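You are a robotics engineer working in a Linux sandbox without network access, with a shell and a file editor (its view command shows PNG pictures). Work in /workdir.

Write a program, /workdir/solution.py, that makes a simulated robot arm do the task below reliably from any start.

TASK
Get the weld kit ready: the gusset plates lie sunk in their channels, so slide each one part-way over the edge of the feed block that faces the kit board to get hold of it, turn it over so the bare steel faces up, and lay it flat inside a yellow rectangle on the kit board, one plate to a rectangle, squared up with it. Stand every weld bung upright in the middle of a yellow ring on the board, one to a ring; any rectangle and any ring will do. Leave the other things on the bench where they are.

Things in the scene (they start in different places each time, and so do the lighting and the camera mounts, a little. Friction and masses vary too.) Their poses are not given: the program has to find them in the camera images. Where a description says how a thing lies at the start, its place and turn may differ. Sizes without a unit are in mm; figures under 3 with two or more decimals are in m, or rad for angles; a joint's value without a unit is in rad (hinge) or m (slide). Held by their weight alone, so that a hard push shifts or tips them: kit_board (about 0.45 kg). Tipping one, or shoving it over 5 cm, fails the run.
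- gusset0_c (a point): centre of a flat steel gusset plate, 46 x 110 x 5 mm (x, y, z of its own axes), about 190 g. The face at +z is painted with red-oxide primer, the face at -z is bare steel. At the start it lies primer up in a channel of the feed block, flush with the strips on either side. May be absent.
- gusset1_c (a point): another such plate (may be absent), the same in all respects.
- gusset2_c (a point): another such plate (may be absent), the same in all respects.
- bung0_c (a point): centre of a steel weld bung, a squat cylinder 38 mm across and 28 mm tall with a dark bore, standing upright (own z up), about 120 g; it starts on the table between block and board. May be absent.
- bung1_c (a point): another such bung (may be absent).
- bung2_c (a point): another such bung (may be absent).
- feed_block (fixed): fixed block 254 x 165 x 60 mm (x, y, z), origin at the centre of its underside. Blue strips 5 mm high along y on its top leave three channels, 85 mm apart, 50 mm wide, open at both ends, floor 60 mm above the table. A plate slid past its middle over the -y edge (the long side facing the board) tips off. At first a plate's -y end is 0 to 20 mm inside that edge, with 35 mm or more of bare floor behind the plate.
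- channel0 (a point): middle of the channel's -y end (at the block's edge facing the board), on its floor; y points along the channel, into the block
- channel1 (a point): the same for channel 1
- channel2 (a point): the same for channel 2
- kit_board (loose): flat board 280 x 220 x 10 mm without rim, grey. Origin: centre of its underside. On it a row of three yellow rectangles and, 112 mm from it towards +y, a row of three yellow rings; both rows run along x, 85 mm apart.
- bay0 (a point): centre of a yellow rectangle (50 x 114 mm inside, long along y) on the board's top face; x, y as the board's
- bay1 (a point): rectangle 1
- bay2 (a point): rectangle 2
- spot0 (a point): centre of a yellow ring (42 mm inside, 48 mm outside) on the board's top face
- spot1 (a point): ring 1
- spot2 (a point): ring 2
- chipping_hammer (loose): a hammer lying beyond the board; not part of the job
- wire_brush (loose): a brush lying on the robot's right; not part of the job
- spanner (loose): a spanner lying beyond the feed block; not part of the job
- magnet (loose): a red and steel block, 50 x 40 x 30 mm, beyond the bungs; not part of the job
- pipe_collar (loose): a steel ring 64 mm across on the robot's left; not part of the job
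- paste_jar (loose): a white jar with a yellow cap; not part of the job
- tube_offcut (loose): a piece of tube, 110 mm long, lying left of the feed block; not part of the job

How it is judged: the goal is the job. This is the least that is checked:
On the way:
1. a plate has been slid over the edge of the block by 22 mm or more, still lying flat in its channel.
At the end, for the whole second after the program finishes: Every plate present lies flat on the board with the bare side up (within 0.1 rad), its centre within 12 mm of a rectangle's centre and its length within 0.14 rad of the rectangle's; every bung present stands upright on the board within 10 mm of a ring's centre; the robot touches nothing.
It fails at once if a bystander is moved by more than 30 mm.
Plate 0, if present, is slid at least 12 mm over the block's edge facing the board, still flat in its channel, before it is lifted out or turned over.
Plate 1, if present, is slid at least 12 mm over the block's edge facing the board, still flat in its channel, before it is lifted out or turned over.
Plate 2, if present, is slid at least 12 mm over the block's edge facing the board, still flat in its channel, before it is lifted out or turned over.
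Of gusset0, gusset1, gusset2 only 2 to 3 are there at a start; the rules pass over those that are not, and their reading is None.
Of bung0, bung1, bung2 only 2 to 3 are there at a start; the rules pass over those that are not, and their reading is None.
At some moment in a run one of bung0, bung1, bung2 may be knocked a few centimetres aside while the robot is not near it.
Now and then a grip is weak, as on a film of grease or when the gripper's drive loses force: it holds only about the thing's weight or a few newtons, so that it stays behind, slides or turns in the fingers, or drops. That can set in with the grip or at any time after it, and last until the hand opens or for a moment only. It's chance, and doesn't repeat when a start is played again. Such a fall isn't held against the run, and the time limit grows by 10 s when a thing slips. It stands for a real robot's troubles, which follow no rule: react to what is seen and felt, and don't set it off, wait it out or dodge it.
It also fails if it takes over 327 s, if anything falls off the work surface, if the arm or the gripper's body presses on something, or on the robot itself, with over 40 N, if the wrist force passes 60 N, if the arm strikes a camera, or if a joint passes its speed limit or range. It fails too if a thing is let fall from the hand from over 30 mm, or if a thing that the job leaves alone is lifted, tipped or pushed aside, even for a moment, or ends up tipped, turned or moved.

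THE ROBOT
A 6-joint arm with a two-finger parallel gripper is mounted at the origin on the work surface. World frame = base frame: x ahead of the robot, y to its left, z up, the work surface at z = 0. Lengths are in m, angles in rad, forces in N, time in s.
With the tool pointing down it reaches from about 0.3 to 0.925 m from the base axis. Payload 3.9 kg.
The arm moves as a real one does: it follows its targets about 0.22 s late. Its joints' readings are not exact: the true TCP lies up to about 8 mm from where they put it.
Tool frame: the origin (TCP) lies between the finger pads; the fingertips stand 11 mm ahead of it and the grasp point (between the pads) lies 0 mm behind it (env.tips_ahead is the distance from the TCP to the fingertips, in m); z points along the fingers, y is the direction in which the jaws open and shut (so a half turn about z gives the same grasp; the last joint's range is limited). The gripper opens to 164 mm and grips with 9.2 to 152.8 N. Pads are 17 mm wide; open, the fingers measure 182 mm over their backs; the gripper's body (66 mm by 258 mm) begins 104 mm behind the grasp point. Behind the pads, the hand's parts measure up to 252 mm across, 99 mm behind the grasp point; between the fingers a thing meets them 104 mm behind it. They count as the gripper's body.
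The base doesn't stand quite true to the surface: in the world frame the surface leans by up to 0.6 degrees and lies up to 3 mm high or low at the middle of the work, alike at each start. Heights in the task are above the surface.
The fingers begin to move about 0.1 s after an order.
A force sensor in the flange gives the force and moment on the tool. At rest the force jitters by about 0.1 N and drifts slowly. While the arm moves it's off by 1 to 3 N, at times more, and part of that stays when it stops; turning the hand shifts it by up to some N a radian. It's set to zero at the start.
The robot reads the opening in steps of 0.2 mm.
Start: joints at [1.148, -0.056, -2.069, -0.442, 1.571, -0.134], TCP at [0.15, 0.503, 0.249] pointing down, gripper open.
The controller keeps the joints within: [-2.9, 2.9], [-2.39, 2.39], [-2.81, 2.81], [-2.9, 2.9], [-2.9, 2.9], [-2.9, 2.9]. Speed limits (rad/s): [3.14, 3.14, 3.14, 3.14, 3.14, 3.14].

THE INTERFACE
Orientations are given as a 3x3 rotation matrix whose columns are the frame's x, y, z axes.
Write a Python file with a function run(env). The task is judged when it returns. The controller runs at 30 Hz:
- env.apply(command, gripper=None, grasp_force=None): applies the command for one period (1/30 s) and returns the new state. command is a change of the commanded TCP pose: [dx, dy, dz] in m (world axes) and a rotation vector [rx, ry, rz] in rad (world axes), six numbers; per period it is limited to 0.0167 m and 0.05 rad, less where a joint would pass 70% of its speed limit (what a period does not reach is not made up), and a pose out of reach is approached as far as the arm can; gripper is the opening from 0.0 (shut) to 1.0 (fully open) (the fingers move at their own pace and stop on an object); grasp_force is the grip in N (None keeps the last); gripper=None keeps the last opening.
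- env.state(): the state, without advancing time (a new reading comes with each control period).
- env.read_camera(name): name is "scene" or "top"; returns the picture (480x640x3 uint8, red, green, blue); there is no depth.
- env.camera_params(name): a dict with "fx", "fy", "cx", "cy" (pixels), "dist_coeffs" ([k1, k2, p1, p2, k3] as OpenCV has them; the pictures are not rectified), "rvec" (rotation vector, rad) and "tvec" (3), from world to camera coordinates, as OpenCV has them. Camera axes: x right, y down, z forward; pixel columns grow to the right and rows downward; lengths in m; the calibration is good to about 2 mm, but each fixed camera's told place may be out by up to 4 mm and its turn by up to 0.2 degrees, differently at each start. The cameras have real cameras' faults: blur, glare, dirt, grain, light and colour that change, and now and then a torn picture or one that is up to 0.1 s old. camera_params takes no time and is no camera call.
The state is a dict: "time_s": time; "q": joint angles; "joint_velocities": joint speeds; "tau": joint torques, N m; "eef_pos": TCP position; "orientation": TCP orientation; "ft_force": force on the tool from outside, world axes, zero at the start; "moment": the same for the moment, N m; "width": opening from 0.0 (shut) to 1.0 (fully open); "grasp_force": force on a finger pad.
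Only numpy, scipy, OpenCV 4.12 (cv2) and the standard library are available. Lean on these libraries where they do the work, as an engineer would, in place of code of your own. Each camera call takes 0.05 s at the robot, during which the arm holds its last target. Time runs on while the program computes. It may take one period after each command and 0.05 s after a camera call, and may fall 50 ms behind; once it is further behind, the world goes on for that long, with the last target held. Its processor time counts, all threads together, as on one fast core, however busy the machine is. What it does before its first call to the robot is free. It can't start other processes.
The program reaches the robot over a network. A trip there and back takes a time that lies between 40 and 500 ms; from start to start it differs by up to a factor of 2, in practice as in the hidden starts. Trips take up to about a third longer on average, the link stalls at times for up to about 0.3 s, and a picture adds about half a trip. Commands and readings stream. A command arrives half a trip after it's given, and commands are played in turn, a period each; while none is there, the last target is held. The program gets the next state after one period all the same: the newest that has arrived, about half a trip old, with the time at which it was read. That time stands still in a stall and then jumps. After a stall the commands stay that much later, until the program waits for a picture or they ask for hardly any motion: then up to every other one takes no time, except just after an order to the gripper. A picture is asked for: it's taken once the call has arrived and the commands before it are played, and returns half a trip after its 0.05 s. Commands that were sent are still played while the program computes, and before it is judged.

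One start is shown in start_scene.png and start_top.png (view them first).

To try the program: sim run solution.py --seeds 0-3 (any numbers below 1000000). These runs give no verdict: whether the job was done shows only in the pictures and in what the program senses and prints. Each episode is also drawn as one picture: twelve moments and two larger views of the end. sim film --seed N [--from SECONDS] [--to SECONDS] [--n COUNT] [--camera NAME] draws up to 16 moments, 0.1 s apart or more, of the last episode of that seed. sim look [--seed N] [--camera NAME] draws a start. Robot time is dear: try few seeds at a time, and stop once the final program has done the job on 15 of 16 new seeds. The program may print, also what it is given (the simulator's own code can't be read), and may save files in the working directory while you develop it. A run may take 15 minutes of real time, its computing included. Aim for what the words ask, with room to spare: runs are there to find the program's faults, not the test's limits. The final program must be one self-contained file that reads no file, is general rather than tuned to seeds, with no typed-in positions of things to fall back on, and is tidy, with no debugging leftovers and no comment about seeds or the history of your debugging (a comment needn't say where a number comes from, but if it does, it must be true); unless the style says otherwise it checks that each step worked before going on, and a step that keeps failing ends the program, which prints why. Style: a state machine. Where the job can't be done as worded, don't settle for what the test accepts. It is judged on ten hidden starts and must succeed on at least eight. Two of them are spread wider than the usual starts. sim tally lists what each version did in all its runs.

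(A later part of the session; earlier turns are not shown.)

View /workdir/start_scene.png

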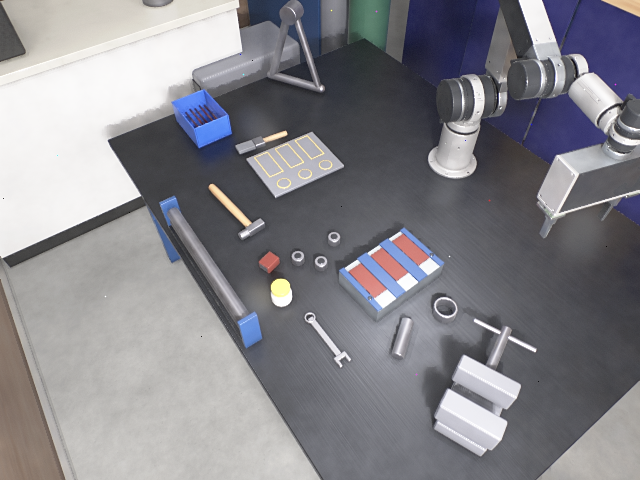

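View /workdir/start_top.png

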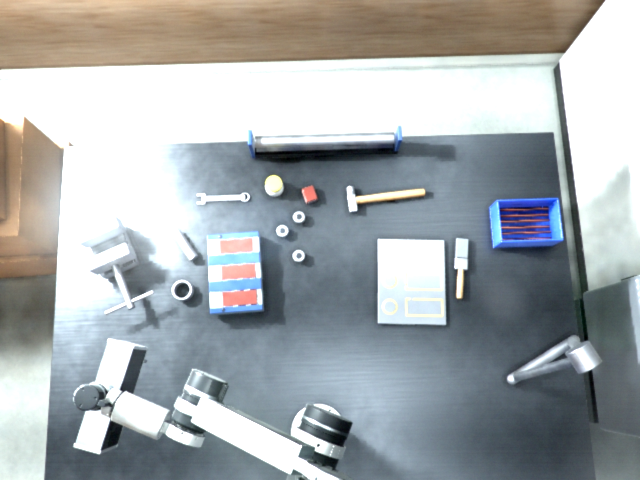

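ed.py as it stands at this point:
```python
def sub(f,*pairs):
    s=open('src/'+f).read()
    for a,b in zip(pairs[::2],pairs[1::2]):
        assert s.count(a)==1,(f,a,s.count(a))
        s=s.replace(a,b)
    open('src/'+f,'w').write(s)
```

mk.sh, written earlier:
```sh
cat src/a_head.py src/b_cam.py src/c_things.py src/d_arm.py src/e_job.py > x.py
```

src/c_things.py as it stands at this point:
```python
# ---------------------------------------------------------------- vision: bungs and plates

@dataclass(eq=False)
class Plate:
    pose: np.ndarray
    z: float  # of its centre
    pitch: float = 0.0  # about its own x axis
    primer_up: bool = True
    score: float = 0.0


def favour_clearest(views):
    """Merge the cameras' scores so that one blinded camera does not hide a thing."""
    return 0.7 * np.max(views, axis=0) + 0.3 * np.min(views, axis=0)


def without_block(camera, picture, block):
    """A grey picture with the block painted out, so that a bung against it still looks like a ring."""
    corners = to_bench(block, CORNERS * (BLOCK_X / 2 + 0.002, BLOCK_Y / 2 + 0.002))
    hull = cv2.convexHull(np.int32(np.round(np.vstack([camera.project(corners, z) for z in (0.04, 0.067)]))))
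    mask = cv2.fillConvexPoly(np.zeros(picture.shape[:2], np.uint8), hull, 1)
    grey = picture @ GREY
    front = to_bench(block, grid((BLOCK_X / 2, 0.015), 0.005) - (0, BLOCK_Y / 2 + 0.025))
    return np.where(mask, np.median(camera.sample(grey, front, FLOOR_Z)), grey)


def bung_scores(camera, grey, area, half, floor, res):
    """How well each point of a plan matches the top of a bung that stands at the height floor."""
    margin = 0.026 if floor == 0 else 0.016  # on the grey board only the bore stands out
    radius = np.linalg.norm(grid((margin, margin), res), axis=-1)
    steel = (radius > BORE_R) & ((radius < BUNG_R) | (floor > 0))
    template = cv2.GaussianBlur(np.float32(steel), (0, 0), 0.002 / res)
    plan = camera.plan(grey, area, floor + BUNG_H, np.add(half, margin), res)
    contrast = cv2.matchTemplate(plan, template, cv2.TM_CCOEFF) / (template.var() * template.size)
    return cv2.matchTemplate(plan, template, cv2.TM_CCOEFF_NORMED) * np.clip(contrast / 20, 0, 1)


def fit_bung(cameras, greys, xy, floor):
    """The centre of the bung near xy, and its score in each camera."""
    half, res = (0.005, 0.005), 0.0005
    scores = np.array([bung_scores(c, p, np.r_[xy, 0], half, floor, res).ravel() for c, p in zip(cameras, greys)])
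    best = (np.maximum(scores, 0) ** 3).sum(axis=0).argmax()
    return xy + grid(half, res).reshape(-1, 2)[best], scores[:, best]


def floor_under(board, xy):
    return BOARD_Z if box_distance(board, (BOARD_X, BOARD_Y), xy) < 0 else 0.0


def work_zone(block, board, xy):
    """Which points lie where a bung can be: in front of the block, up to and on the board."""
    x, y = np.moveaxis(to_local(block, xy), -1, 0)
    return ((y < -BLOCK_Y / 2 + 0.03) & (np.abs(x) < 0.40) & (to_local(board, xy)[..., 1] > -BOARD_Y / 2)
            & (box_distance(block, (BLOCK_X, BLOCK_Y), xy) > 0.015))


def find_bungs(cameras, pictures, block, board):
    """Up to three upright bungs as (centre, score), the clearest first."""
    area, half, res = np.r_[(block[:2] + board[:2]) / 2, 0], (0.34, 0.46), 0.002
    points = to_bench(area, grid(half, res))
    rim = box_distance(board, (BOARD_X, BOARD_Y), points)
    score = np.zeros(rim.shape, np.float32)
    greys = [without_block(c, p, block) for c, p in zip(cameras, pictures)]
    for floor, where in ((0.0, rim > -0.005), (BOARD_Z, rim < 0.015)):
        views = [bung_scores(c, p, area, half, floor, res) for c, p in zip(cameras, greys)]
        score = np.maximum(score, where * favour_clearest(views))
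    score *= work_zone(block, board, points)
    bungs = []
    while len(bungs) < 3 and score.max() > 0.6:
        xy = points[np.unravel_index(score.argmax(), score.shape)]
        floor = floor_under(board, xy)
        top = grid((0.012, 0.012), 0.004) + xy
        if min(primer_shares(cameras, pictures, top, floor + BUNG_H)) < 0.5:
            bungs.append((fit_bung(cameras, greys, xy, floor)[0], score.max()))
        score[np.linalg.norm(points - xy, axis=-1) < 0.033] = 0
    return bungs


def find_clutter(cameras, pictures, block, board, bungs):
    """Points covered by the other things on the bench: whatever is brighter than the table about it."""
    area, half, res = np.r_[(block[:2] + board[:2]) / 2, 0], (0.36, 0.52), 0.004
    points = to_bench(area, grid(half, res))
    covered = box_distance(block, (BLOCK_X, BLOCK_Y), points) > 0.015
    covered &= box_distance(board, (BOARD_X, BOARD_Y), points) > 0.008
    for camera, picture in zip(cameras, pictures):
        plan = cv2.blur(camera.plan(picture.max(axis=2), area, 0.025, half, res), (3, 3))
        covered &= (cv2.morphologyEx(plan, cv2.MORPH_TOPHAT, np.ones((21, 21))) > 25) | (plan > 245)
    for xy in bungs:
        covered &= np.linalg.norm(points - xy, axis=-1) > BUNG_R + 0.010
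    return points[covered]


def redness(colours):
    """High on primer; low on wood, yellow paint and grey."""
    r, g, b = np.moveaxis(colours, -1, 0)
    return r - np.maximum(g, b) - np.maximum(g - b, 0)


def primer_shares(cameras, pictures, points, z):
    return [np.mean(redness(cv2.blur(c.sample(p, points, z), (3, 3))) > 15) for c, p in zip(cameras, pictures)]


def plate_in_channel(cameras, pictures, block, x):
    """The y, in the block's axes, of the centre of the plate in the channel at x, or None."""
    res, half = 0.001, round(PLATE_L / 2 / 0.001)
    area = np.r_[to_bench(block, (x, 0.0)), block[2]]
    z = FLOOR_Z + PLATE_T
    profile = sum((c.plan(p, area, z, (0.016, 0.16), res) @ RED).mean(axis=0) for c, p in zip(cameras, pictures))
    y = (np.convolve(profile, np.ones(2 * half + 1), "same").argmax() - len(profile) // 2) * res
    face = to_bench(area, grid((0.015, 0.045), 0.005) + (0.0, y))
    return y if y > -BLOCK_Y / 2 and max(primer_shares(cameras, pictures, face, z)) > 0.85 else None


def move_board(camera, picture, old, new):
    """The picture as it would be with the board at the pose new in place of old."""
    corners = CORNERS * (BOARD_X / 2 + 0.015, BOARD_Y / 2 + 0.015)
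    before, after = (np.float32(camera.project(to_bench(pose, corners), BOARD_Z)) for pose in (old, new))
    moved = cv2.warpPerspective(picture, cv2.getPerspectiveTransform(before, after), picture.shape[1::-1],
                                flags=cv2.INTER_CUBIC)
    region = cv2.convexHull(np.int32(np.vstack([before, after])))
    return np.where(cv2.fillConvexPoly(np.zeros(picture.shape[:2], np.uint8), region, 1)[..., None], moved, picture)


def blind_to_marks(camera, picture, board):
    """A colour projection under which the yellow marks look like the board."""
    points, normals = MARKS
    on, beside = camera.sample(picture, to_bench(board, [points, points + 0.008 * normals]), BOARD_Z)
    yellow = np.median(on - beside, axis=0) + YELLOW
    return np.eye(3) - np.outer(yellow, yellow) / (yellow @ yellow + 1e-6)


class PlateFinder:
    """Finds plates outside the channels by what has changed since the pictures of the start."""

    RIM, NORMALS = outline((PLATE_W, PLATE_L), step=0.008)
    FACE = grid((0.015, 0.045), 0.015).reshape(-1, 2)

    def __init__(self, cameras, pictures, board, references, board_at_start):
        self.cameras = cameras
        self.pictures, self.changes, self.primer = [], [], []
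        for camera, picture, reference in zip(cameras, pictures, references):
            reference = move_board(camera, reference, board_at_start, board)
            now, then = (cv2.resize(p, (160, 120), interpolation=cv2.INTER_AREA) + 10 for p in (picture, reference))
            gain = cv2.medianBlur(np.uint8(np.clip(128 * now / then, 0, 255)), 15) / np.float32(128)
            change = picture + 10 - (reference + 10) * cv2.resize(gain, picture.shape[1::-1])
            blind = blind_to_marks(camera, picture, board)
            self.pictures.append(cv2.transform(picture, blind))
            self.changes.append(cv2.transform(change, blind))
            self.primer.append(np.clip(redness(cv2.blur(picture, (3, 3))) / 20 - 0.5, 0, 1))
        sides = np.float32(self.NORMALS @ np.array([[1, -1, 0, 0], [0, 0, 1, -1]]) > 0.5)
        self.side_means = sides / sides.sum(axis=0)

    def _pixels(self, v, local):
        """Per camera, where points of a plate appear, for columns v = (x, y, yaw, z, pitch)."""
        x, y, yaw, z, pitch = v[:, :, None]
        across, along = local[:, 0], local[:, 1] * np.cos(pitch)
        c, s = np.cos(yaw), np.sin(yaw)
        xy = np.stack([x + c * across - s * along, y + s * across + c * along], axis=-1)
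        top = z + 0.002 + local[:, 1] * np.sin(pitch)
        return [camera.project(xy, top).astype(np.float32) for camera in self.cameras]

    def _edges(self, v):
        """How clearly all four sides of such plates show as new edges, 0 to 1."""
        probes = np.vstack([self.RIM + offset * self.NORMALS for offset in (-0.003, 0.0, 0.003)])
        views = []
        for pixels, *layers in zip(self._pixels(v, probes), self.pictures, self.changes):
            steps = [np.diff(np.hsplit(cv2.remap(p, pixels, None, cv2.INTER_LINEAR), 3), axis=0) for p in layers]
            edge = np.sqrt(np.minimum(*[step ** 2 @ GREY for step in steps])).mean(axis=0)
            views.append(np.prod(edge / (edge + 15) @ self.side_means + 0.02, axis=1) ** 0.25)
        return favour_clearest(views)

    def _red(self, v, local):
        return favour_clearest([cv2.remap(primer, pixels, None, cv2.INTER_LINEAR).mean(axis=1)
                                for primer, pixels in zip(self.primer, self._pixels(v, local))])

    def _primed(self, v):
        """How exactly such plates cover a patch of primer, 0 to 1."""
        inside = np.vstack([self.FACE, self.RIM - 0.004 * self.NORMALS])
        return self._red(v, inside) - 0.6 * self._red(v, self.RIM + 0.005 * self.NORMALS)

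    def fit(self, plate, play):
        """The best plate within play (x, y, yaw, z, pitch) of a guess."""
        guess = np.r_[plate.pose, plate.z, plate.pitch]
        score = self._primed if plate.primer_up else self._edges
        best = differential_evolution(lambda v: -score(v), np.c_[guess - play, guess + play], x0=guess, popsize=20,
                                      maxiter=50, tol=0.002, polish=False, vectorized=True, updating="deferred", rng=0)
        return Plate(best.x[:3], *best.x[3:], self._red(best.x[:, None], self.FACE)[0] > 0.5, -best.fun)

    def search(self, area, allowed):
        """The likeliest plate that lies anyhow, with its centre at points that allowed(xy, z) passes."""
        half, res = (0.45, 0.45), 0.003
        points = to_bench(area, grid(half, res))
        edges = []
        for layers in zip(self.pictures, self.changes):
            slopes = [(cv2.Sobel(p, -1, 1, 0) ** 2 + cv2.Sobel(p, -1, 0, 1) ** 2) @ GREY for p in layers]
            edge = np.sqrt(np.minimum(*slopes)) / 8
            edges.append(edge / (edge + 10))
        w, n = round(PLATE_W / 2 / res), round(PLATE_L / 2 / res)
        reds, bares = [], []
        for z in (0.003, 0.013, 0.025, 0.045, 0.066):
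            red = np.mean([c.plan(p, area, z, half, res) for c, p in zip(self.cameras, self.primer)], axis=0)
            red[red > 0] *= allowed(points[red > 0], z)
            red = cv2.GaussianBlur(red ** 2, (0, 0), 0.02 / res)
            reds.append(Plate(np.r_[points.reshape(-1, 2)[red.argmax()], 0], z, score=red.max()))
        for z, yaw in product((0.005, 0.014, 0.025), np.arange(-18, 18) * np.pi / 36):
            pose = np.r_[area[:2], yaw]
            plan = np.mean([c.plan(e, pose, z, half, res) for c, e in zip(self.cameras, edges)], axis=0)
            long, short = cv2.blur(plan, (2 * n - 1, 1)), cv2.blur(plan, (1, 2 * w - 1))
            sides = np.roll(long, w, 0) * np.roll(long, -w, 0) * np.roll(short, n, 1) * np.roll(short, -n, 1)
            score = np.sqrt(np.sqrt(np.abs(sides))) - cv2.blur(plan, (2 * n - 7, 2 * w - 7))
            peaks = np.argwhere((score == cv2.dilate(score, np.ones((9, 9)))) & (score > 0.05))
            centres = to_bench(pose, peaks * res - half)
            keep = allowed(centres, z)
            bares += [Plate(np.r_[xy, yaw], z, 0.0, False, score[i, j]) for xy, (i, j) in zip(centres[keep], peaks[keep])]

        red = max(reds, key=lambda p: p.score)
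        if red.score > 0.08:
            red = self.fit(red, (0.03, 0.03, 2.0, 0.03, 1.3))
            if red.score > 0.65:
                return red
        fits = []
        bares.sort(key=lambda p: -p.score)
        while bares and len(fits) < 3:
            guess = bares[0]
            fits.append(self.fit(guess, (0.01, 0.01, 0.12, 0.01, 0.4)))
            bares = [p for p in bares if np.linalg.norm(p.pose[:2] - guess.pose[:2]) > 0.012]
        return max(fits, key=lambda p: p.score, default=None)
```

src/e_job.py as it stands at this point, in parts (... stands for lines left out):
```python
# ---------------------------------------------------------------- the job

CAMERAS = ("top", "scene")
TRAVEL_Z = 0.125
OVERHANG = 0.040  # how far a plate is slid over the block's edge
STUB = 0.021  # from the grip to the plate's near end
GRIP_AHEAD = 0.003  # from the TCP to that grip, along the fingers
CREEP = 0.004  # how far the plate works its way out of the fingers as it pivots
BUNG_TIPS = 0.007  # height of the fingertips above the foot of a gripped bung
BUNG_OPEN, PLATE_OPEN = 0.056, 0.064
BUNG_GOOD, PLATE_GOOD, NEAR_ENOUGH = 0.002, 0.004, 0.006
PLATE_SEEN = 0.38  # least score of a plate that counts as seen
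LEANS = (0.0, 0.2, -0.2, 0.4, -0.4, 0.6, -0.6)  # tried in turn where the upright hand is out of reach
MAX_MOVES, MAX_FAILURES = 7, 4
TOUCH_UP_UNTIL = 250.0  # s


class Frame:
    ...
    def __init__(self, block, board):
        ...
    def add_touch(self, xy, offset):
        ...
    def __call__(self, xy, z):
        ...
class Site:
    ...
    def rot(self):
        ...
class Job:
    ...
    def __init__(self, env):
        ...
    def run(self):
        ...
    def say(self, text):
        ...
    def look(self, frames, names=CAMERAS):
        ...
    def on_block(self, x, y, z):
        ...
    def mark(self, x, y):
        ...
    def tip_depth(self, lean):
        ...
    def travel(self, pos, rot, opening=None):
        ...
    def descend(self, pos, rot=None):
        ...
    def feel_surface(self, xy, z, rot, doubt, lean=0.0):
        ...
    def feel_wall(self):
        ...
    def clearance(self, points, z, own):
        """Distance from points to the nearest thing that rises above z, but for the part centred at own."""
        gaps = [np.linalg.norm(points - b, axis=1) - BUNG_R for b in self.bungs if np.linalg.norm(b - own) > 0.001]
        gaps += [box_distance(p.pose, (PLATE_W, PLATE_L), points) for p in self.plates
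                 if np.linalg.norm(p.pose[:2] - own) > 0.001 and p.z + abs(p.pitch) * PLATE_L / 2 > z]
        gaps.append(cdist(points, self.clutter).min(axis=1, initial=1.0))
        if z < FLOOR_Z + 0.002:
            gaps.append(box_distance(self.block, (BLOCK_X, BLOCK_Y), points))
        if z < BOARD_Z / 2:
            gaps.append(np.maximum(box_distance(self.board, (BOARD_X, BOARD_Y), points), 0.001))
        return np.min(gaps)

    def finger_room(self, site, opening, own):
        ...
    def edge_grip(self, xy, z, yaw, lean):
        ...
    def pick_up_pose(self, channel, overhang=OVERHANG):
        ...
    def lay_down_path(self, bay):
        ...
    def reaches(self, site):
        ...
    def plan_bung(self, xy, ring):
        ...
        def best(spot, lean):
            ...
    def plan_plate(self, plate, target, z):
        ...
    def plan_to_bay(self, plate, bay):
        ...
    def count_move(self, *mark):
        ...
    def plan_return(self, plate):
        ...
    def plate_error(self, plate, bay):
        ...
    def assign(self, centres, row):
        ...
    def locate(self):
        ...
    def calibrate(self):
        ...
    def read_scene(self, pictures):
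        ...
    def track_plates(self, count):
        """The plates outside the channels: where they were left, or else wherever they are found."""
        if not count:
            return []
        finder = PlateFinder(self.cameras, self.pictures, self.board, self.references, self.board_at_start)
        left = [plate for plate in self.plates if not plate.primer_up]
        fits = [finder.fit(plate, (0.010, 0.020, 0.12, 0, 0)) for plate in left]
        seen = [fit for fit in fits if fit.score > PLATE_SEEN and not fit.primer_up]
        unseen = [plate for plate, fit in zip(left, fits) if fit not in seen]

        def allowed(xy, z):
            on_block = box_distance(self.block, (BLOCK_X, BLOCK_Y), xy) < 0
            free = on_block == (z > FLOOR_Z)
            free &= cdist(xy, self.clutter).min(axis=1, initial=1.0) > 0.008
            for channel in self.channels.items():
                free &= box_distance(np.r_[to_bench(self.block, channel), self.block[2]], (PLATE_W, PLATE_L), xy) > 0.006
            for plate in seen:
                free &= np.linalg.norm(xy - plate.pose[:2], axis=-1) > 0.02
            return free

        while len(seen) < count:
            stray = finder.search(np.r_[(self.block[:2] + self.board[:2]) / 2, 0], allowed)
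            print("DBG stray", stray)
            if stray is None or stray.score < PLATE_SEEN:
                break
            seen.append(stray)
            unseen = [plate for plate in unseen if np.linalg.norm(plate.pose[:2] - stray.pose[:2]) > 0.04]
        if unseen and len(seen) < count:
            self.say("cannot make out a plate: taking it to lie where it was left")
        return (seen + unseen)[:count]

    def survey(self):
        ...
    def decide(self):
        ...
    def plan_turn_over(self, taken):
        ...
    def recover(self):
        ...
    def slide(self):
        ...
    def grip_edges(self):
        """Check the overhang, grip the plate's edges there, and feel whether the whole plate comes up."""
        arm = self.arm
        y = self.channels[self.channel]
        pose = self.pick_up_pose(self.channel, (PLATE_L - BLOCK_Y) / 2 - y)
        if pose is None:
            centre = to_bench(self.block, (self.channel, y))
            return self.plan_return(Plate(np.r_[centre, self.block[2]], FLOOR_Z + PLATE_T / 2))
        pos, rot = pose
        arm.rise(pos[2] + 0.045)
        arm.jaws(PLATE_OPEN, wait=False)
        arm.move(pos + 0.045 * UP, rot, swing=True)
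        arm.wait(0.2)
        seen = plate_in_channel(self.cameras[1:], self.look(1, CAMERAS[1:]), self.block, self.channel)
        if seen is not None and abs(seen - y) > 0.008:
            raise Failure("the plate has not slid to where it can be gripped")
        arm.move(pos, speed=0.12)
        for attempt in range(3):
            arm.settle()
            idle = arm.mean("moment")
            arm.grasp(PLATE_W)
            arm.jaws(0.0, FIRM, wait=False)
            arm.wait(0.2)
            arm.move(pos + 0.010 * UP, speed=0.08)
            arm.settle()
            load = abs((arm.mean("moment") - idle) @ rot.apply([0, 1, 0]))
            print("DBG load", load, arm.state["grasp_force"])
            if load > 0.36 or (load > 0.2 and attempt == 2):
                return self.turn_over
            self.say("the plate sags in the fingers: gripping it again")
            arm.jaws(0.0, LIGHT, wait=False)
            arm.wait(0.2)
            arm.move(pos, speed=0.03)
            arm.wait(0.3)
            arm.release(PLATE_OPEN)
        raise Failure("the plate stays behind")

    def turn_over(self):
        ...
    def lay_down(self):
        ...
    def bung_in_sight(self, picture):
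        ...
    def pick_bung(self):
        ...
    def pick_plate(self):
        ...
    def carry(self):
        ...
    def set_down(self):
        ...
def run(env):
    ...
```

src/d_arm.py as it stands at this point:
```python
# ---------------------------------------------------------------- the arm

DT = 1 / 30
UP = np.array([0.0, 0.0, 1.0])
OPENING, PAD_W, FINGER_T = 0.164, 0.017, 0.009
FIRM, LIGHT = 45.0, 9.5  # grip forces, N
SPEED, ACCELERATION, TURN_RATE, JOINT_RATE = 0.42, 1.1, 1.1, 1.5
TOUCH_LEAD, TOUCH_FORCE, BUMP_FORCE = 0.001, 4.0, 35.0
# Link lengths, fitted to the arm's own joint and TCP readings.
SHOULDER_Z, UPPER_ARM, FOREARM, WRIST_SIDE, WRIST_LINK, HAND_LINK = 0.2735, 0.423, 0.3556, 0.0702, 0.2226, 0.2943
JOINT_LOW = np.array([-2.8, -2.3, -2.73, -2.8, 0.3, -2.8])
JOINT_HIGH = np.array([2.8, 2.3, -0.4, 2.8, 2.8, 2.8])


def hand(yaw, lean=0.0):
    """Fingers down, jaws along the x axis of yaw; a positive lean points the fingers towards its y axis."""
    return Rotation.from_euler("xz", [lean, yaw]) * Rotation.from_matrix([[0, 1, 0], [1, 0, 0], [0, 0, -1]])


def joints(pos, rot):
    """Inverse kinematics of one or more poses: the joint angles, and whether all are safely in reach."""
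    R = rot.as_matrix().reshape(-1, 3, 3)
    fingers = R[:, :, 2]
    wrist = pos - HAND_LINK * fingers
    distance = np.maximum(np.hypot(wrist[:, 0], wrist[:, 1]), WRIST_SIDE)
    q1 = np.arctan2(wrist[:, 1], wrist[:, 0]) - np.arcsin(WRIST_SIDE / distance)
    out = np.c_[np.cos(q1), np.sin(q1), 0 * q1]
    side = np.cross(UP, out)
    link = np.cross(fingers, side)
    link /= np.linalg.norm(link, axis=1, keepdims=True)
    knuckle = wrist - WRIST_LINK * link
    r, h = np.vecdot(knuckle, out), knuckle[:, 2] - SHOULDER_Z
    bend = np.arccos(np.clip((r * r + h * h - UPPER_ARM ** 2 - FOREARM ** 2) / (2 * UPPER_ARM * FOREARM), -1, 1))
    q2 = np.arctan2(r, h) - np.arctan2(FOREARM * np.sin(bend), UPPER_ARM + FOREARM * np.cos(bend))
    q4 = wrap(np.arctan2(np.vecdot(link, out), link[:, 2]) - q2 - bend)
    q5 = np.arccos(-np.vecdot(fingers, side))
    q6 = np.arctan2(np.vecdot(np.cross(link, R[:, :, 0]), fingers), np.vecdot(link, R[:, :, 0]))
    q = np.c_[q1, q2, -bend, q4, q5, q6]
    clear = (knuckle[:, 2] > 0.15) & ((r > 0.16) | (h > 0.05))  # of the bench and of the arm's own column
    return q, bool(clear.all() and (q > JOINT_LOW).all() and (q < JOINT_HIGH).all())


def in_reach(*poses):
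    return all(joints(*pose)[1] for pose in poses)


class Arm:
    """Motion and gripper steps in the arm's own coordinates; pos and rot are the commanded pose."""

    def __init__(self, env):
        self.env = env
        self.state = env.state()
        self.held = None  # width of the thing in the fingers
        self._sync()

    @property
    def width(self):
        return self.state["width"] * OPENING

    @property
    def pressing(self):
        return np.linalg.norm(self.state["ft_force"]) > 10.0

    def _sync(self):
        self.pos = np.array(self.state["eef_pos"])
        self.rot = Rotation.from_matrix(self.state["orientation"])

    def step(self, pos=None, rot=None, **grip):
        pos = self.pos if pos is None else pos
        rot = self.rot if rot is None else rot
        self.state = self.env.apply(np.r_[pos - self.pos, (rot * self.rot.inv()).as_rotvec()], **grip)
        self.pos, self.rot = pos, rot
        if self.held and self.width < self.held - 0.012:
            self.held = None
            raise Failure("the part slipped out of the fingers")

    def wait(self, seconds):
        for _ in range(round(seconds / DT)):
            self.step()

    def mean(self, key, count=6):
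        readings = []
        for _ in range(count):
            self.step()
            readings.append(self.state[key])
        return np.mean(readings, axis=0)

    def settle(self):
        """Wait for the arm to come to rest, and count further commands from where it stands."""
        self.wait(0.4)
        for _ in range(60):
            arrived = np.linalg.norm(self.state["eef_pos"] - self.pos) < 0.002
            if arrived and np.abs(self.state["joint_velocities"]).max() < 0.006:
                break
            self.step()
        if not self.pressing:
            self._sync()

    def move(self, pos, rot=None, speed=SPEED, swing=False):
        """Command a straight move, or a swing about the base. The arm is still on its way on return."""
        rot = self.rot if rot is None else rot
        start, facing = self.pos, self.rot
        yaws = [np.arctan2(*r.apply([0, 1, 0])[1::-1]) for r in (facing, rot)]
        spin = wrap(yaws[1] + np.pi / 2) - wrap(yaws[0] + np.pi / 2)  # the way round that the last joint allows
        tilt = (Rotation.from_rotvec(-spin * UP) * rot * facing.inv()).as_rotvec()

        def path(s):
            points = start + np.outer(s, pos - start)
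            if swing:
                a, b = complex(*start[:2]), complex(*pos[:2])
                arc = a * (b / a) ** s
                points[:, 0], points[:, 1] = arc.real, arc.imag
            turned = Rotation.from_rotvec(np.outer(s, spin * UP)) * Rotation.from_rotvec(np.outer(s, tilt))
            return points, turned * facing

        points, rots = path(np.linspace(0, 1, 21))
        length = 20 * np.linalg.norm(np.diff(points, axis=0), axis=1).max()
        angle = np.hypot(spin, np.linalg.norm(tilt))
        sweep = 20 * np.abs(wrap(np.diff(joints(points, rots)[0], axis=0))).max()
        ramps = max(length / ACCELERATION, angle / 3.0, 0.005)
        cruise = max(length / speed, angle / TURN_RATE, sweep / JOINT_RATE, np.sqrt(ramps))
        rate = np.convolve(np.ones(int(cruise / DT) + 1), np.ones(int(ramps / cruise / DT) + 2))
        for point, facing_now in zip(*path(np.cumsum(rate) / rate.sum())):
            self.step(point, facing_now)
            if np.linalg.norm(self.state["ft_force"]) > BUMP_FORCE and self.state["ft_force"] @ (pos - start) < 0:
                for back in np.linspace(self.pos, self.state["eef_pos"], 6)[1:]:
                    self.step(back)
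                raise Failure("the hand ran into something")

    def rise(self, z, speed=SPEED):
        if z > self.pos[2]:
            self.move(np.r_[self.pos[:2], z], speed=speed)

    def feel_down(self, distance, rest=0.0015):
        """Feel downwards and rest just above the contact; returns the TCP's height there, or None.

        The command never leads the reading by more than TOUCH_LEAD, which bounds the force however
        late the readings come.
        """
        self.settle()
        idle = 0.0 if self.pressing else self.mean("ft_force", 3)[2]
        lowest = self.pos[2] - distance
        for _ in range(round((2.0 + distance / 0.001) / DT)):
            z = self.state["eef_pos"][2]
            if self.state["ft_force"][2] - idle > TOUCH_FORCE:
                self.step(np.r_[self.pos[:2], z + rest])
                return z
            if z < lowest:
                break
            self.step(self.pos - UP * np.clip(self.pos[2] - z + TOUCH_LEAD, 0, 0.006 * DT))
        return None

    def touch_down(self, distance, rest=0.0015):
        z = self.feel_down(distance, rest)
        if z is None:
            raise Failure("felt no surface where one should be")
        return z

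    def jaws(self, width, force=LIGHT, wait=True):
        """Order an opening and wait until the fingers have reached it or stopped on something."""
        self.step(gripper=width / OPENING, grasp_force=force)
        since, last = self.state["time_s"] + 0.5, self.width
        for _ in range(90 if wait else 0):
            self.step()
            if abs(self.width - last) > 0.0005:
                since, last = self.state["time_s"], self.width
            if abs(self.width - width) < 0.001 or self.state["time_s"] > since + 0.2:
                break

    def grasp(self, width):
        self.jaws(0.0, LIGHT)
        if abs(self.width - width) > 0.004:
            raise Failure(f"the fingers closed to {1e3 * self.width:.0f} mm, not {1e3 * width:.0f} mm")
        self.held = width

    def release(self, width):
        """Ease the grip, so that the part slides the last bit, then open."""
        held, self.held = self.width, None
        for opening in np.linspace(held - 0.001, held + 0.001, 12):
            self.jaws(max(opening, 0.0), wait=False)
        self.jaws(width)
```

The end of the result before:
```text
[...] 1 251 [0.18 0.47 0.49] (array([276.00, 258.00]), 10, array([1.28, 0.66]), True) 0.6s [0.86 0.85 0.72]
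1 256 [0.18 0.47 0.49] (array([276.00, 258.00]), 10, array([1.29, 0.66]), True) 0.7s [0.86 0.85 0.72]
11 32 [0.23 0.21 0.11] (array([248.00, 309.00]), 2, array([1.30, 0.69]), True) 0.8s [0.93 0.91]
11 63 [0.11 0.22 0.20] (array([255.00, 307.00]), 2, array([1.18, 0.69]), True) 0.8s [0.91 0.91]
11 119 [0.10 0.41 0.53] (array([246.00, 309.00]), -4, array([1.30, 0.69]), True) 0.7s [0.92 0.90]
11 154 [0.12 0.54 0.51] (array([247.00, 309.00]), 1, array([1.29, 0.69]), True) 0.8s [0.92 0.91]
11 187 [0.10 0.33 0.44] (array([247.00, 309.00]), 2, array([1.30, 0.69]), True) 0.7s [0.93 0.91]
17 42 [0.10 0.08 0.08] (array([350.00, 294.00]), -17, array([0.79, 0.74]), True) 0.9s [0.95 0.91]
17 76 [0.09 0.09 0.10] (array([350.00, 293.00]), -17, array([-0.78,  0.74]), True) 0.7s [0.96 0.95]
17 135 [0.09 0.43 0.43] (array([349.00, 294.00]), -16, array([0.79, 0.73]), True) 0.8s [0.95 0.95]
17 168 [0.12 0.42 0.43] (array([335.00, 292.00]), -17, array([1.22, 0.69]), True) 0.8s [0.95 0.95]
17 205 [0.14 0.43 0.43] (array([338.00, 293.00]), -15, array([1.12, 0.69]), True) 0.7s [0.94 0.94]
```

```bash
cd /workdir; python3 - <<'E'
from ed import sub
sub('c_things.py','red.score > 0.65','red.score > 0.76')
sub('e_job.py','PLATE_SEEN = 0.38  # least score of a plate that counts as seen','PLATE_CLEAR, PLATE_SEEN = 0.39, 0.31  # least scores of a plate where it was left, and after a search','fit.score > PLATE_SEEN and','fit.score > PLATE_CLEAR and')
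E
sh mk.sh
cat > go.sh <<'E'
#!/bin/bash
b=dev_$(basename $1 .py)
cat $1 rec.py > $b.py
sim run $b.py --seeds $2 > $b.txt; cat $b.txt >> all.txt
awk '/^seed/{s=$2;sub(":","",s)} /TAG/{print s,$2}' $b.txt | while read s t; do rm -rf logs/$s; mv logs/t$t logs/$s; done
grep -v TAG $b.txt
E
cat x.py - > sa.py <<'E'

_sl=Job.slide;_ld=Job.lay_down
def slide(self):
    global OVERHANG
    if not hasattr(self,'sab'):
        self.sab=1;OVERHANG=.066;_sl(self);OVERHANG=.04;return self.survey
    return _sl(self)
def lay_down(self):
    r=_ld(self)
    if self.sab==1:
        self.sab=2
        st=self.plan_plate(self.plates[-1],self.mark(-.06,.135)+(0,0,-.9),BOARD_Z)
        while st!=self.survey: st=st()
        self.plates.pop()
    return r
Job.slide=slide;Job.lay_down=lay_down
E
(./go.sh sa.py 10,13 > o1.txt &  ./go.sh x.py 1,2 > o2.txt; wait); cat o1.txt o2.txt
```

```text
seed 10: ran (238.89 s, 3.57 s of it while the program computed)
  peaks (forces smoothed over 0.04 s; joint_speed as a share of its limit): {'wrist_N': 30.43, 'joint_speed': 0.47}
  printed:
    DBG 2 [0. 0. 0.] bungs [([197.6, 251.1], 0.9), ([11.6, 226.5], 0.9)] plates [] [-0.085, 0.085]
       1.6 s  found 2 plates and 2 bungs
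    DBG cal [-0.0019 -0.0071] [array([ 0.0022,  0.0259,  1.    , -0.0059]), array([-0.0645, -0.4584,  1.    , -0.0049])]
      28.1 s  pick_bung failed: the bung is no longer seen where it stood
    DBG 32 [ 1. -0.  1.] bungs [([197.1, 251.2], 0.91), ([52.5, 214.9], 0.91)] plates [] [-0.085, 0.085]
    DBG 47 [ 1. -0.  0.] bungs [([196.9, 251.3], 0.91), ([1.3, 69.4], 0.89)] plates [] [-0.085, 0.085]
    DBG 62 [ 1. -0. -0.] bungs [([84.7, 69.9], 0.9), ([1.2, 69.4], 0.89)] plates [] [-0.085, 0.085]
    DBG stray Plate(pose=array([ 0.6839,  0.034 , -0.0815]), z=np.float64(0.0033037553668136726), pitch=np.float64(0.05591193621759778), primer_up=np.True_, score=np.float64(0.8995519876480103))
    DBG 74 [ 1. -0. -0.] bungs [([84.7, 69.9], 0.9), ([1.2, 69.4], 0.89)] plates [([208.2, 238.4], -0.183, 0.003, 0.06, True, 0.9)] [-0.085]
    DBG 91 [ 1. -0. -0.] bungs [([84.7, 69.9], 0.9), ([1.2, 69.4], 0.89)] plates [] [-0.085, 0.0]
    DBG load 0.46596100839030935 44.968333426174674
    DBG stray Plate(pose=array([ 0.4288, -0.0958, -0.7939]), z=np.float64(0.0071124252318444355), pitch=np.float64(-0.07903477356348088), primer_up=np.False_, score=np.float64(0.7122921943664551))
    DBG 131 [ 1. -1. -1.] bungs [([84.8, 70.1], 0.9), ([1.3, 69.1], 0.88)] plates [([-59.5, 135.6], -0.895, 0.007, -0.08, False, 0.71)] [-0.085]
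     139.3 s  pick_plate failed: the fingers closed to 29 mm, not 46 mm
    DBG 145 [ 2. -1. -3.] bungs [([84.5, 69.9], 0.9), ([1.0, 69.2], 0.89)] plates [([-67.3, 144.1], -0.983, 0.007, -0.08, False, 0.74)] [-0.085]
     153.1 s  pick_plate failed: the fingers closed to 1 mm, not 46 mm
    DBG 158 [ 2. -1. -4.] bungs [([84.7, 70.1], 0.9), ([1.3, 69.3], 0.88)] plates [([-72.2, 158.3], -1.097, 0.007, -0.08, False, 0.68)] [-0.085]
    DBG 178 [ 2. -1. -4.] bungs [([84.7, 70.1], 0.9), ([1.3, 69.3], 0.88)] plates [([84.8, -38.6], -0.016, 0.013, 0.0, False, 0.5)] [-0.085]
    DBG load 0.5432794600556435 44.98112999991282
    DBG 206 [ 2. -1. -4.] bungs [([84.8, 70.1], 0.9), ([1.3, 69.3], 0.89)] plates [([84.9, -39.1], -0.028, 0.013, 0.0, False, 0.5), ([-0.4, -37.5], -0.003, 0.013, 0.0, False, 0.51)] []
    DBG 220 [ 2. -1. -5.] bungs [([84.7, 70.1], 0.9), ([0.5, 72.4], 0.89)] plates [([85.0, -38.9], -0.021, 0.013, 0.0, False, 0.5), ([-0.6, -35.9], -0.004, 0.013, 0.0, False, 0.51)] []
    DBG 237 [ 2. -2. -2.] bungs [([84.7, 70.1], 0.89), ([0.5, 72.5], 0.89)] plates [([84.9, -38.5], -0.023, 0.013, 0.0, False, 0.51), ([-0.3, -40.9], 0.004, 0.013, 0.0, False, 0.5)] []
     237.4 s  kit ready: 2 plates within 2.0 mm and 2 bungs within 1.9 mm of their places
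seed 13: ran (245.85 s, 3.31 s of it while the program computed)
  peaks (forces smoothed over 0.04 s; joint_speed as a share of its limit): {'wrist_N': 36.3, 'joint_speed': 0.47}
  printed:
    DBG 2 [0. 0. 0.] bungs [([0.8, 165.6], 0.96), ([-30.8, 271.6], 0.95)] plates [] [0.0, 0.085]
       1.9 s  found 2 plates and 2 bungs
    DBG cal [-0.0024 -0.0053] [array([ 0.0882,  0.0508,  1.    , -0.0062]), array([ 0.    , -0.4811,  1.    , -0.0047])]
    DBG 41 [ 1. -0.  1.] bungs [([-31.4, 272.1], 0.95), ([1.9, 69.9], 0.93)] plates [] [0.0, 0.085]
    DBG 56 [ 1. -0.  1.] bungs [([1.9, 69.9], 0.93), ([84.7, 144.5], 0.85)] plates [] [0.0, 0.085]
    DBG 72 [ 1. -0.  1.] bungs [([2.0, 69.9], 0.93), ([85.9, 69.8], 0.92)] plates [] [0.0, 0.085]
    DBG stray Plate(pose=array([ 0.6111,  0.1157, -0.0515]), z=np.float64(0.0021904334846196433), pitch=np.float64(0.009613719625842078), primer_up=np.True_, score=np.float64(0.9813347458839417))
    DBG 84 [ 1. -0.  1.] bungs [([1.9, 69.9], 0.93), ([85.9, 69.8], 0.92)] plates [([72.0, 273.8], 0.097, 0.002, 0.01, True, 0.98)] [0.0]
    DBG 102 [ 1. -0.  1.] bungs [([1.9, 69.9], 0.93), ([85.8, 69.8], 0.92)] plates [] [-0.085, 0.0]
    DBG load 0.575243752952058 44.99192476272583
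    DBG stray Plate(pose=array([ 0.4622, -0.0013, -1.0675]), z=np.float64(0.007294164793016381), pitch=np.float64(-0.09640613506959408), primer_up=np.False_, score=np.float64(0.7952244281768799))
    DBG 142 [ 1. -1.  1.] bungs [([85.5, 69.9], 0.93), ([2.1, 70.1], 0.92)] plates [([-58.8, 136.4], -0.919, 0.007, -0.1, False, 0.8)] [-0.085]
     149.6 s  pick_plate failed: the fingers closed to 24 mm, not 46 mm
    DBG 155 [ 1. -1. -0.] bungs [([85.8, 70.2], 0.94), ([1.9, 69.7], 0.92)] plates [([-66.9, 147.8], -1.008, 0.007, -0.1, False, 0.82)] [-0.085]
     163.3 s  pick_plate failed: the fingers closed to 1 mm, not 46 mm
    DBG 168 [ 2. -1. -2.] bungs [([86.1, 70.0], 0.94), ([2.1, 69.8], 0.91)] plates [([-70.4, 159.9], -1.126, 0.007, -0.1, False, 0.72)] [-0.085]
    DBG 188 [ 2. -1. -2.] bungs [([86.1, 70.0], 0.94), ([2.1, 69.8], 0.91)] plates [([85.6, -39.8], 0.024, 0.013, 0.0, False, 0.53)] [-0.085]
    DBG load 0.5347766558837603 44.99563157558441
    DBG 215 [ 2. -1. -2.] bungs [([86.0, 70.0], 0.94), ([2.1, 69.8], 0.92)] plates [([85.4, -39.9], 0.028, 0.013, 0.0, False, 0.53), ([0.8, -37.7], 0.015, 0.013, 0.0, False, 0.53)] []
    DBG 230 [ 2. -1. -3.] bungs [([84.2, 71.8], 0.93), ([2.1, 69.8], 0.92)] plates [([85.4, -39.9], 0.027, 0.013, 0.0, False, 0.53), ([0.8, -37.7], 0.016, 0.013, 0.0, False, 0.53)] []
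    DBG 244 [ 2. -1. -2.] bungs [([84.2, 71.8], 0.93), ([0.7, 72.1], 0.92)] plates [([85.4, -40.2], 0.033, 0.013, 0.0, False, 0.53), ([0.8, -37.7], 0.015, 0.013, 0.0, False, 0.53)] []
     244.4 s  kit ready: 2 plates within 2.6 mm and 2 bungs within 0.8 mm of their places
seed 10 drawn, picture: /workdir/pics/film_37_10.png
seed 13 drawn, picture: /workdir/pics/film_37_13.png
2 run
seed 1: ran (148.17 s, 1.44 s of it while the program computed)
  peaks (forces smoothed over 0.04 s; joint_speed as a share of its limit): {'wrist_N': 31.43, 'joint_speed': 0.45}
  printed:
    DBG 2 [0. 0. 0.] bungs [([-69.5, 160.3], 0.92), ([7.9, 164.8], 0.9), ([208.0, 128.7], 0.9)] plates [] [-0.085, 0.085]
       1.9 s  found 2 plates and 3 bungs
    DBG cal [-0.0069 -0.0072] [array([-0.0028,  0.0258,  1.    , -0.0055]), array([-0.0322, -0.3562,  1.    , -0.0048])]
    DBG 43 [ 1. -0.  1.] bungs [([207.9, 129.1], 0.9), ([-83.7, 69.7], 0.85), ([-22.6, 202.8], 0.72)] plates [] [-0.085, 0.085]
    DBG 59 [ 1. -0.  1.] bungs [([207.8, 129.1], 0.9), ([0.7, 72.3], 0.86), ([-83.8, 69.7], 0.84)] plates [] [-0.085, 0.085]
    DBG 76 [ 1. -0.  0.] bungs [([0.6, 72.3], 0.87), ([84.6, 73.0], 0.86), ([-83.8, 69.6], 0.85)] plates [] [-0.085, 0.085]
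    DBG load 0.4596592827969278 44.9255962919975
    DBG 104 [ 1. -1. -0.] bungs [([0.5, 72.4], 0.87), ([84.5, 73.2], 0.85), ([-84.0, 69.6], 0.84)] plates [([86.7, -38.0], 0.008, 0.013, 0.0, False, 0.46)] [-0.085]
    DBG load 0.6005171813450694 44.99162191081268
    DBG 131 [ 1. -1. -0.] bungs [([0.5, 72.5], 0.86), ([84.0, 73.2], 0.86), ([-84.0, 69.7], 0.85)] plates [([86.8, -37.9], 0.013, 0.013, 0.0, False, 0.46), ([2.1, -38.1], -0.003, 0.013, 0.0, False, 0.45)] []
    DBG 147 [ 1. -1.  0.] bungs [([0.5, 72.5], 0.86), ([84.0, 73.2], 0.85), ([-85.5, 70.7], 0.85)] plates [([86.8, -37.9], 0.012, 0.013, 0.0, False, 0.47), ([1.9, -38.9], -0.009, 0.013, 0.0, False, 0.45)] []
     146.7 s  kit ready: 2 plates within 2.5 mm and 3 bungs within 1.6 mm of their places
seed 2: ran (237.41 s, 2.47 s of it while the program computed)
  peaks (forces smoothed over 0.04 s; joint_speed as a share of its limit): {'wrist_N': 30.56, 'joint_speed': 0.47}
  printed:
    DBG 2 [0. 0. 0.] bungs [([-77.7, 351.1], 0.92), ([146.6, 209.1], 0.92), ([102.9, 347.5], 0.91)] plates [] [-0.085, 0.0, 0.085]
       2.0 s  found 3 plates and 3 bungs
    DBG cal [-0.0006 -0.0054] [array([ 0.0067,  0.0677,  1.    , -0.0057]), array([-0.0882, -0.524 ,  1.    , -0.0045])]
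    DBG 44 [ 0. -0.  1.] bungs [([-77.8, 351.9], 0.92), ([84.9, 69.4], 0.92), ([102.8, 347.7], 0.91)] plates [] [-0.085, 0.0, 0.085]
    DBG 61 [ 0. -1.  1.] bungs [([85.3, 69.5], 0.92), ([-84.7, 69.5], 0.89), ([72.3, 375.4], 0.84)] plates [] [-0.085, 0.0, 0.085]
    DBG 78 [ 0. -1.  1.] bungs [([85.4, 69.4], 0.92), ([-84.6, 69.6], 0.89), ([1.8, 72.0], 0.88)] plates [] [-0.085, 0.0, 0.085]
    DBG load 0.5692139777957694 44.95410775560259
    DBG 107 [ 1. -1.  0.] bungs [([-84.7, 69.6], 0.89), ([85.3, 69.6], 0.89), ([2.3, 71.6], 0.88)] plates [([87.3, -37.5], -0.003, 0.013, 0.0, False, 0.5)] [-0.085, 0.0]
    DBG load 0.39237312595652424 44.97522662299495
    DBG 136 [ 1. -1. -0.] bungs [([-84.8, 69.6], 0.9), ([85.2, 69.2], 0.89), ([2.2, 71.7], 0.87)] plates [([87.5, -38.1], 0.007, 0.013, 0.0, False, 0.5), ([1.5, -37.3], -0.012, 0.013, 0.0, False, 0.54)] [-0.085]
    DBG 156 [ 1. -1.  2.] bungs [([-84.8, 69.5], 0.9), ([85.2, 69.2], 0.9), ([2.1, 71.9], 0.88)] plates [([87.2, -37.8], 0.011, 0.013, 0.0, False, 0.48), ([-84.7, -40.6], 0.014, 0.013, 0.0, False, 0.59)] [-0.085]
    DBG load 0.4293202311525344 44.993374943733215
    DBG 185 [ 1. -1.  3.] bungs [([85.2, 69.2], 0.9), ([-84.8, 69.1], 0.89), ([2.1, 71.9], 0.87)] plates [([87.1, -36.3], 0.008, 0.013, 0.0, False, 0.47), ([-84.7, -40.5], 0.011, 0.013, 0.0, False, 0.57), ([2.2, -35.2], 0.017, 0.013, 0.0, False, 0.51)] []
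    DBG 204 [ 2. -2.  5.] bungs [([-84.8, 69.5], 0.89), ([2.1, 72.1], 0.89), ([85.1, 69.2], 0.89)] plates [([87.2, -36.4], 0.008, 0.013, 0.0, False, 0.47), ([-84.9, -40.7], 0.037, 0.013, 0.0, False, 0.56), ([0.0, -40.0], -0.0, 0.013, 0.0, False, 0.52)] []
    DBG 220 [ 2. -2.  5.] bungs [([-85.1, 71.5], 0.89), ([85.1, 69.2], 0.89), ([2.0, 72.1], 0.89)] plates [([87.2, -36.4], 0.011, 0.013, 0.0, False, 0.47), ([-85.2, -40.7], 0.038, 0.013, 0.0, False, 0.56), ([0.0, -40.1], 0.0, 0.013, 0.0, False, 0.52)] []
    DBG 236 [ 2. -2.  4.] bungs [([-85.2, 71.4], 0.89), ([2.0, 72.1], 0.89), ([85.0, 73.8], 0.88)] plates [([86.9, -36.4], 0.01, 0.013, 0.0, False, 0.46), ([-84.5, -40.6], 0.003, 0.013, 0.0, False, 0.56), ([0.0, -40.1], 0.001, 0.013, 0.0, False, 0.52)] []
     235.9 s  kit ready: 3 plates within 3.9 mm and 3 bungs within 2.0 mm of their places
seed 1 drawn, picture: /workdir/pics/film_35_1.png
seed 2 drawn, picture: /workdir/pics/film_35_2.png
2 run
```

```bash
cd /workdir; python3 - <<'E'
from ed import sub
sub('e_job.py','''        if z < BOARD_Z / 2:
            gaps.append(np.maximum(box_distance(self.board, (BOARD_X, BOARD_Y), points), 0.001))
''','''        rim = box_distance(self.board, (BOARD_X, BOARD_Y), points)
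        if z < BOARD_Z and rim.max() > 0:
            gaps.append(np.maximum(rim, 0.001))  # the board's rim is a hindrance, but low enough to reach over
''','CREEP = 0.004','CREEP = 0.002',
'''            if load > 0.36 or (load > 0.2 and attempt == 2):''','''            firm = load > PLATE_MOMENT * 0.7 and arm.state["grasp_force"] > FIRM / 2
            if firm or (load > PLATE_MOMENT * 0.4 and attempt == 2):''','BUNG_TIPS =','PLATE_MOMENT = 0.5  # of a plate\'s weight about the wrist sensor when the hand leans to pick it up, N m\nBUNG_TIPS =')
E
sh mk.sh; cat > t6.py <<'E'
exec(open('x.py').read())
import pickle
cam=pickle.load(open('data/start0.pkl','rb'))
class Env:
    tips_ahead=.011
    def __init__(s): s.s=dict(cam['s']);s.P=[];s.R=[];s.big=0
    def state(s): return s.s
    def camera_params(s,n): return cam['cam'][n]
    def apply(s,c,**k):
        s.big=max(s.big,np.linalg.norm(c[:3])/.0167,np.linalg.norm(c[3:])/.05)
        s.s=dict(s.s,eef_pos=s.s['eef_pos']+c[:3],orientation=Rotation.from_rotvec(c[3:]).as_matrix()@s.s['orientation']);s.P.append(s.s['eef_pos']);s.R.append(s.s['orientation']);return s.s
rg=np.random.default_rng(0);C=Counter();LIM=np.array([2.9,2.39,2.81,2.9,2.9,2.9])-.03
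np.set_printoptions(precision=2,suppress=True)
for i in range(100):
    e=Env();j=Job(e);j.block=rg.uniform([.43,.07,-.25],[.67,.35,.25]);j.board=rg.uniform([.41,-.42,-.25],[.64,min(-.08,j.block[1]-.29),.25]);j.frame=Frame(j.block,j.board);j.clutter=np.zeros((0,2))
    def chk(n):
        q=joints(np.array(e.P),Rotation.from_matrix(e.R))[0];e.P,e.R=[],[]
        if (abs(q)>LIM).any() or abs(np.diff(q,axis=0)).max()*30>2.1 or e.big>1: print(n,j.block,j.board,abs(q).max(0),e.big)
    def go(p,r,n): j.travel(p,r);j.descend(p);chk(n)
    go(j.on_block(0,.06,.07),hand(j.block[2]),'c1');go(j.on_block(.0425,-.1125,.06),hand(j.block[2]-np.pi/2),'c2');go(j.frame(j.mark(.0425,BAY_Y)[:2],.02),hand(j.board[2]),'c3')
    roomy=[x for x in ROW_X if in_reach(*j.lay_down_path(x))];ch=[x for x in ROW_X if j.pick_up_pose(x)];C['roomy',len(roomy)]+=1;C['ch',len(ch)]+=1
    if not roomy: print('no bay',j.board)
    for x in (-.085,.085):
        go(j.on_block(x,.06,.07),hand(j.block[2]),'sl');j.arm.move(j.on_block(x,0,.07));chk('sl2')
        if x in ch and roomy:
            p,r=j.pick_up_pose(x);j.arm.rise(p[2]+.045);j.arm.move(p+.045*UP,r,swing=True);j.arm.move(p);chk('pk');j.bay=roomy[0];j.turn_over()
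            for p,r in j.lay_down_path(j.bay): j.arm.move(p,r)
            chk('turn');j.travel(*j.park);chk('park')
        for nm,f in(('bung',lambda:j.plan_bung(np.array([.56+x*1.9,(j.block[1]+j.board[1])/2+.01]),x)),('plate',lambda:j.plan_to_bay(Plate(j.mark(0,BAY_Y),.0125),x))):
            try:
                f();s,t=j.source,j.target;go(j.frame(s.pose[:2],s.z+.015),s.rot,nm);j.arm.rise(.04);j.arm.move(j.frame(t.pose[:2],.04),t.rot);chk(nm+'carry');j.travel(*j.park);chk('park2');C[nm,s.lean]+=1
            except Failure as ex: print(ex,x,j.block,j.board)
print(C)
E
python3 t6.py
```

```text
pk [ 0.5   0.19 -0.24] [ 0.44 -0.21  0.07] [0.6  0.29 2.78 1.33 2.54 2.26] 0.8180168641895615
pk [ 0.43  0.17 -0.21] [ 0.56 -0.34  0.1 ] [0.77 0.26 2.87 1.19 2.42 2.49] 0.8162675881331738
pk [ 0.47  0.18 -0.22] [ 0.58 -0.39 -0.05] [0.67 0.19 2.82 1.26 2.49 2.37] 0.8134990238451199
pk [ 0.45  0.23 -0.15] [ 0.6  -0.25  0.24] [0.59 0.23 2.86 1.37 2.55 2.44] 0.8156449418643895
pk [ 0.43  0.21 -0.16] [ 0.63 -0.12  0.23] [0.7  0.18 2.87 1.25 2.48 2.55] 0.8139349328645011
Counter({('plate', np.float64(0.0)): 198, ('bung', 0.0): 188, ('ch', 3): 97, ('roomy', 3): 83, ('roomy', 2): 16, ('bung', 0.2): 12, ('ch', 2): 3, ('plate', np.float64(0.2)): 2, ('roomy', 1): 1})
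```

```bash
cd /workdir; python3 - <<'E'
from ed import sub
if 'bow' not in open('src/d_arm.py').read().replace('elbow',''):
  sub('d_arm.py','def path(s):','def path(s, bow):','arc = a * (b / a) ** s','arc = a * (b / a) ** s * (1 + bow * np.sin(np.pi * s))',
'''        points, rots = path(np.linspace(0, 1, 21))
''','''        trial = np.linspace(0, 1, 21)  # a swing bows outwards if it would fold the elbow too far
        bow = next((bow for bow in (0.0, 0.07, 0.14, 0.2) if in_reach(path(trial, bow))), 0.0)
        points, rots = path(trial, bow)
''','rate.sum()))','rate.sum(), bow))')
E
sh mk.sh; python3 t6.py; ./go.sh x.py 100-107 > o1.txt; grep -vE "DBG (cal|[0-9])|drawn" o1.txt
```

```text
pk [ 0.43  0.17 -0.21] [ 0.56 -0.34  0.1 ] [0.77 0.26 2.87 1.19 2.42 2.49] 0.8162675881331738
pk [ 0.45  0.23 -0.15] [ 0.6  -0.25  0.24] [0.59 0.23 2.86 1.37 2.55 2.44] 0.8156449418643895
pk [ 0.43  0.21 -0.16] [ 0.63 -0.12  0.23] [0.7  0.18 2.87 1.25 2.48 2.55] 0.8139349328645011
Counter({('plate', np.float64(0.0)): 198, ('bung', 0.0): 188, ('ch', 3): 97, ('roomy', 3): 83, ('roomy', 2): 16, ('bung', 0.2): 12, ('ch', 2): 3, ('plate', np.float64(0.2)): 2, ('roomy', 1): 1})
seed 100: ran (163.82 s, 1.62 s of it while the program computed)
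  peaks (forces smoothed over 0.04 s; joint_speed as a share of its limit): {'wrist_N': 29.91, 'joint_speed': 0.45}
  printed:
       2.1 s  found 2 plates and 2 bungs
      49.6 s  carry failed: the part slipped out of the fingers
    DBG load 0.4633409033059561 44.96303832735819
    DBG load 0.48986718737813356 44.99730348587036
     162.3 s  kit ready: 2 plates within 3.0 mm and 2 bungs within 1.0 mm of their places
seed 101: ran (185.47 s, 2.25 s of it while the program computed)
  peaks (forces smoothed over 0.04 s; joint_speed as a share of its limit): {'wrist_N': 29.93, 'joint_speed': 0.47}
  printed:
       1.6 s  found 2 plates and 3 bungs
    DBG load 0.5561757897491693 44.94585154819504
    DBG load 0.5672707240851276 44.9953955411911
     184.0 s  kit ready: 2 plates within 2.1 mm and 3 bungs within 2.5 mm of their places
seed 102: ran (173.49 s, 1.93 s of it while the program computed)
  peaks (forces smoothed over 0.04 s; joint_speed as a share of its limit): {'wrist_N': 30.37, 'joint_speed': 0.46}
  printed:
       1.5 s  found 3 plates and 2 bungs
      27.6 s  pick_bung failed: the bung is no longer seen where it stood
    DBG load 0.46724730832018213 44.96488410280108
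    DBG load 0.4566888495316764 44.9709048815816
    DBG load 0.5334633773797786 44.99433517456055
     172.0 s  kit ready: 3 plates within 3.0 mm and 2 bungs within 1.2 mm of their places
seed 103: ran (195.96 s, 2.39 s of it while the program computed)
  peaks (forces smoothed over 0.04 s; joint_speed as a share of its limit): {'wrist_N': 29.02, 'joint_speed': 0.47}
  printed:
       1.4 s  found 3 plates and 3 bungs
    DBG load 0.4480037779017556 44.96122264436294
    DBG load 0.6011966440321609 44.956945211316835
    DBG load 0.549160656785951 44.99357342720032
     194.4 s  kit ready: 3 plates within 3.7 mm and 3 bungs within 1.9 mm of their places
seed 104: ran (202.39 s, 2.33 s of it while the program computed)
  peaks (forces smoothed over 0.04 s; joint_speed as a share of its limit): {'wrist_N': 29.86, 'joint_speed': 0.47}
  printed:
       1.6 s  found 3 plates and 3 bungs
    DBG load 0.4575824258082302 44.98548209667206
    DBG load 0.6037090035675287 45.00111222267151
    DBG load 0.546987290154344 45.00141978263855
     200.9 s  kit ready: 3 plates within 5.2 mm and 3 bungs within 2.6 mm of their places
seed 105: ran (137.49 s, 1.63 s of it while the program computed)
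  peaks (forces smoothed over 0.04 s; joint_speed as a share of its limit): {'wrist_N': 30.91, 'joint_speed': 0.44}
  printed:
       1.6 s  found 2 plates and 3 bungs
    DBG load 0.4291573953488959 44.966318326955474
    DBG load 0.5638476730846392 44.974678731523454
     136.0 s  kit ready: 2 plates within 2.3 mm and 3 bungs within 1.7 mm of their places
seed 106: ran (218.77 s, 2.3 s of it while the program computed)
  peaks (forces smoothed over 0.04 s; joint_speed as a share of its limit): {'wrist_N': 31.01, 'joint_speed': 0.47}
  printed:
       2.3 s  found 2 plates and 3 bungs
    DBG load 0.5051565755956915 44.97783822942239
    DBG load 0.5018913209202737 44.993616342544556
     217.3 s  kit ready: 2 plates within 2.8 mm and 3 bungs within 1.8 mm of their places
seed 107: ran (148.67 s, 1.64 s of it while the program computed)
  peaks (forces smoothed over 0.04 s; joint_speed as a share of its limit): {'wrist_N': 33.27, 'joint_speed': 0.47}
  printed:
       1.9 s  found 2 plates and 2 bungs
    DBG load 0.4316667521561223 44.93893386504851
    DBG load 0.5068691754000629 44.97099615633488
     147.2 s  kit ready: 2 plates within 1.6 mm and 2 bungs within 1.0 mm of their places
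8 run
```

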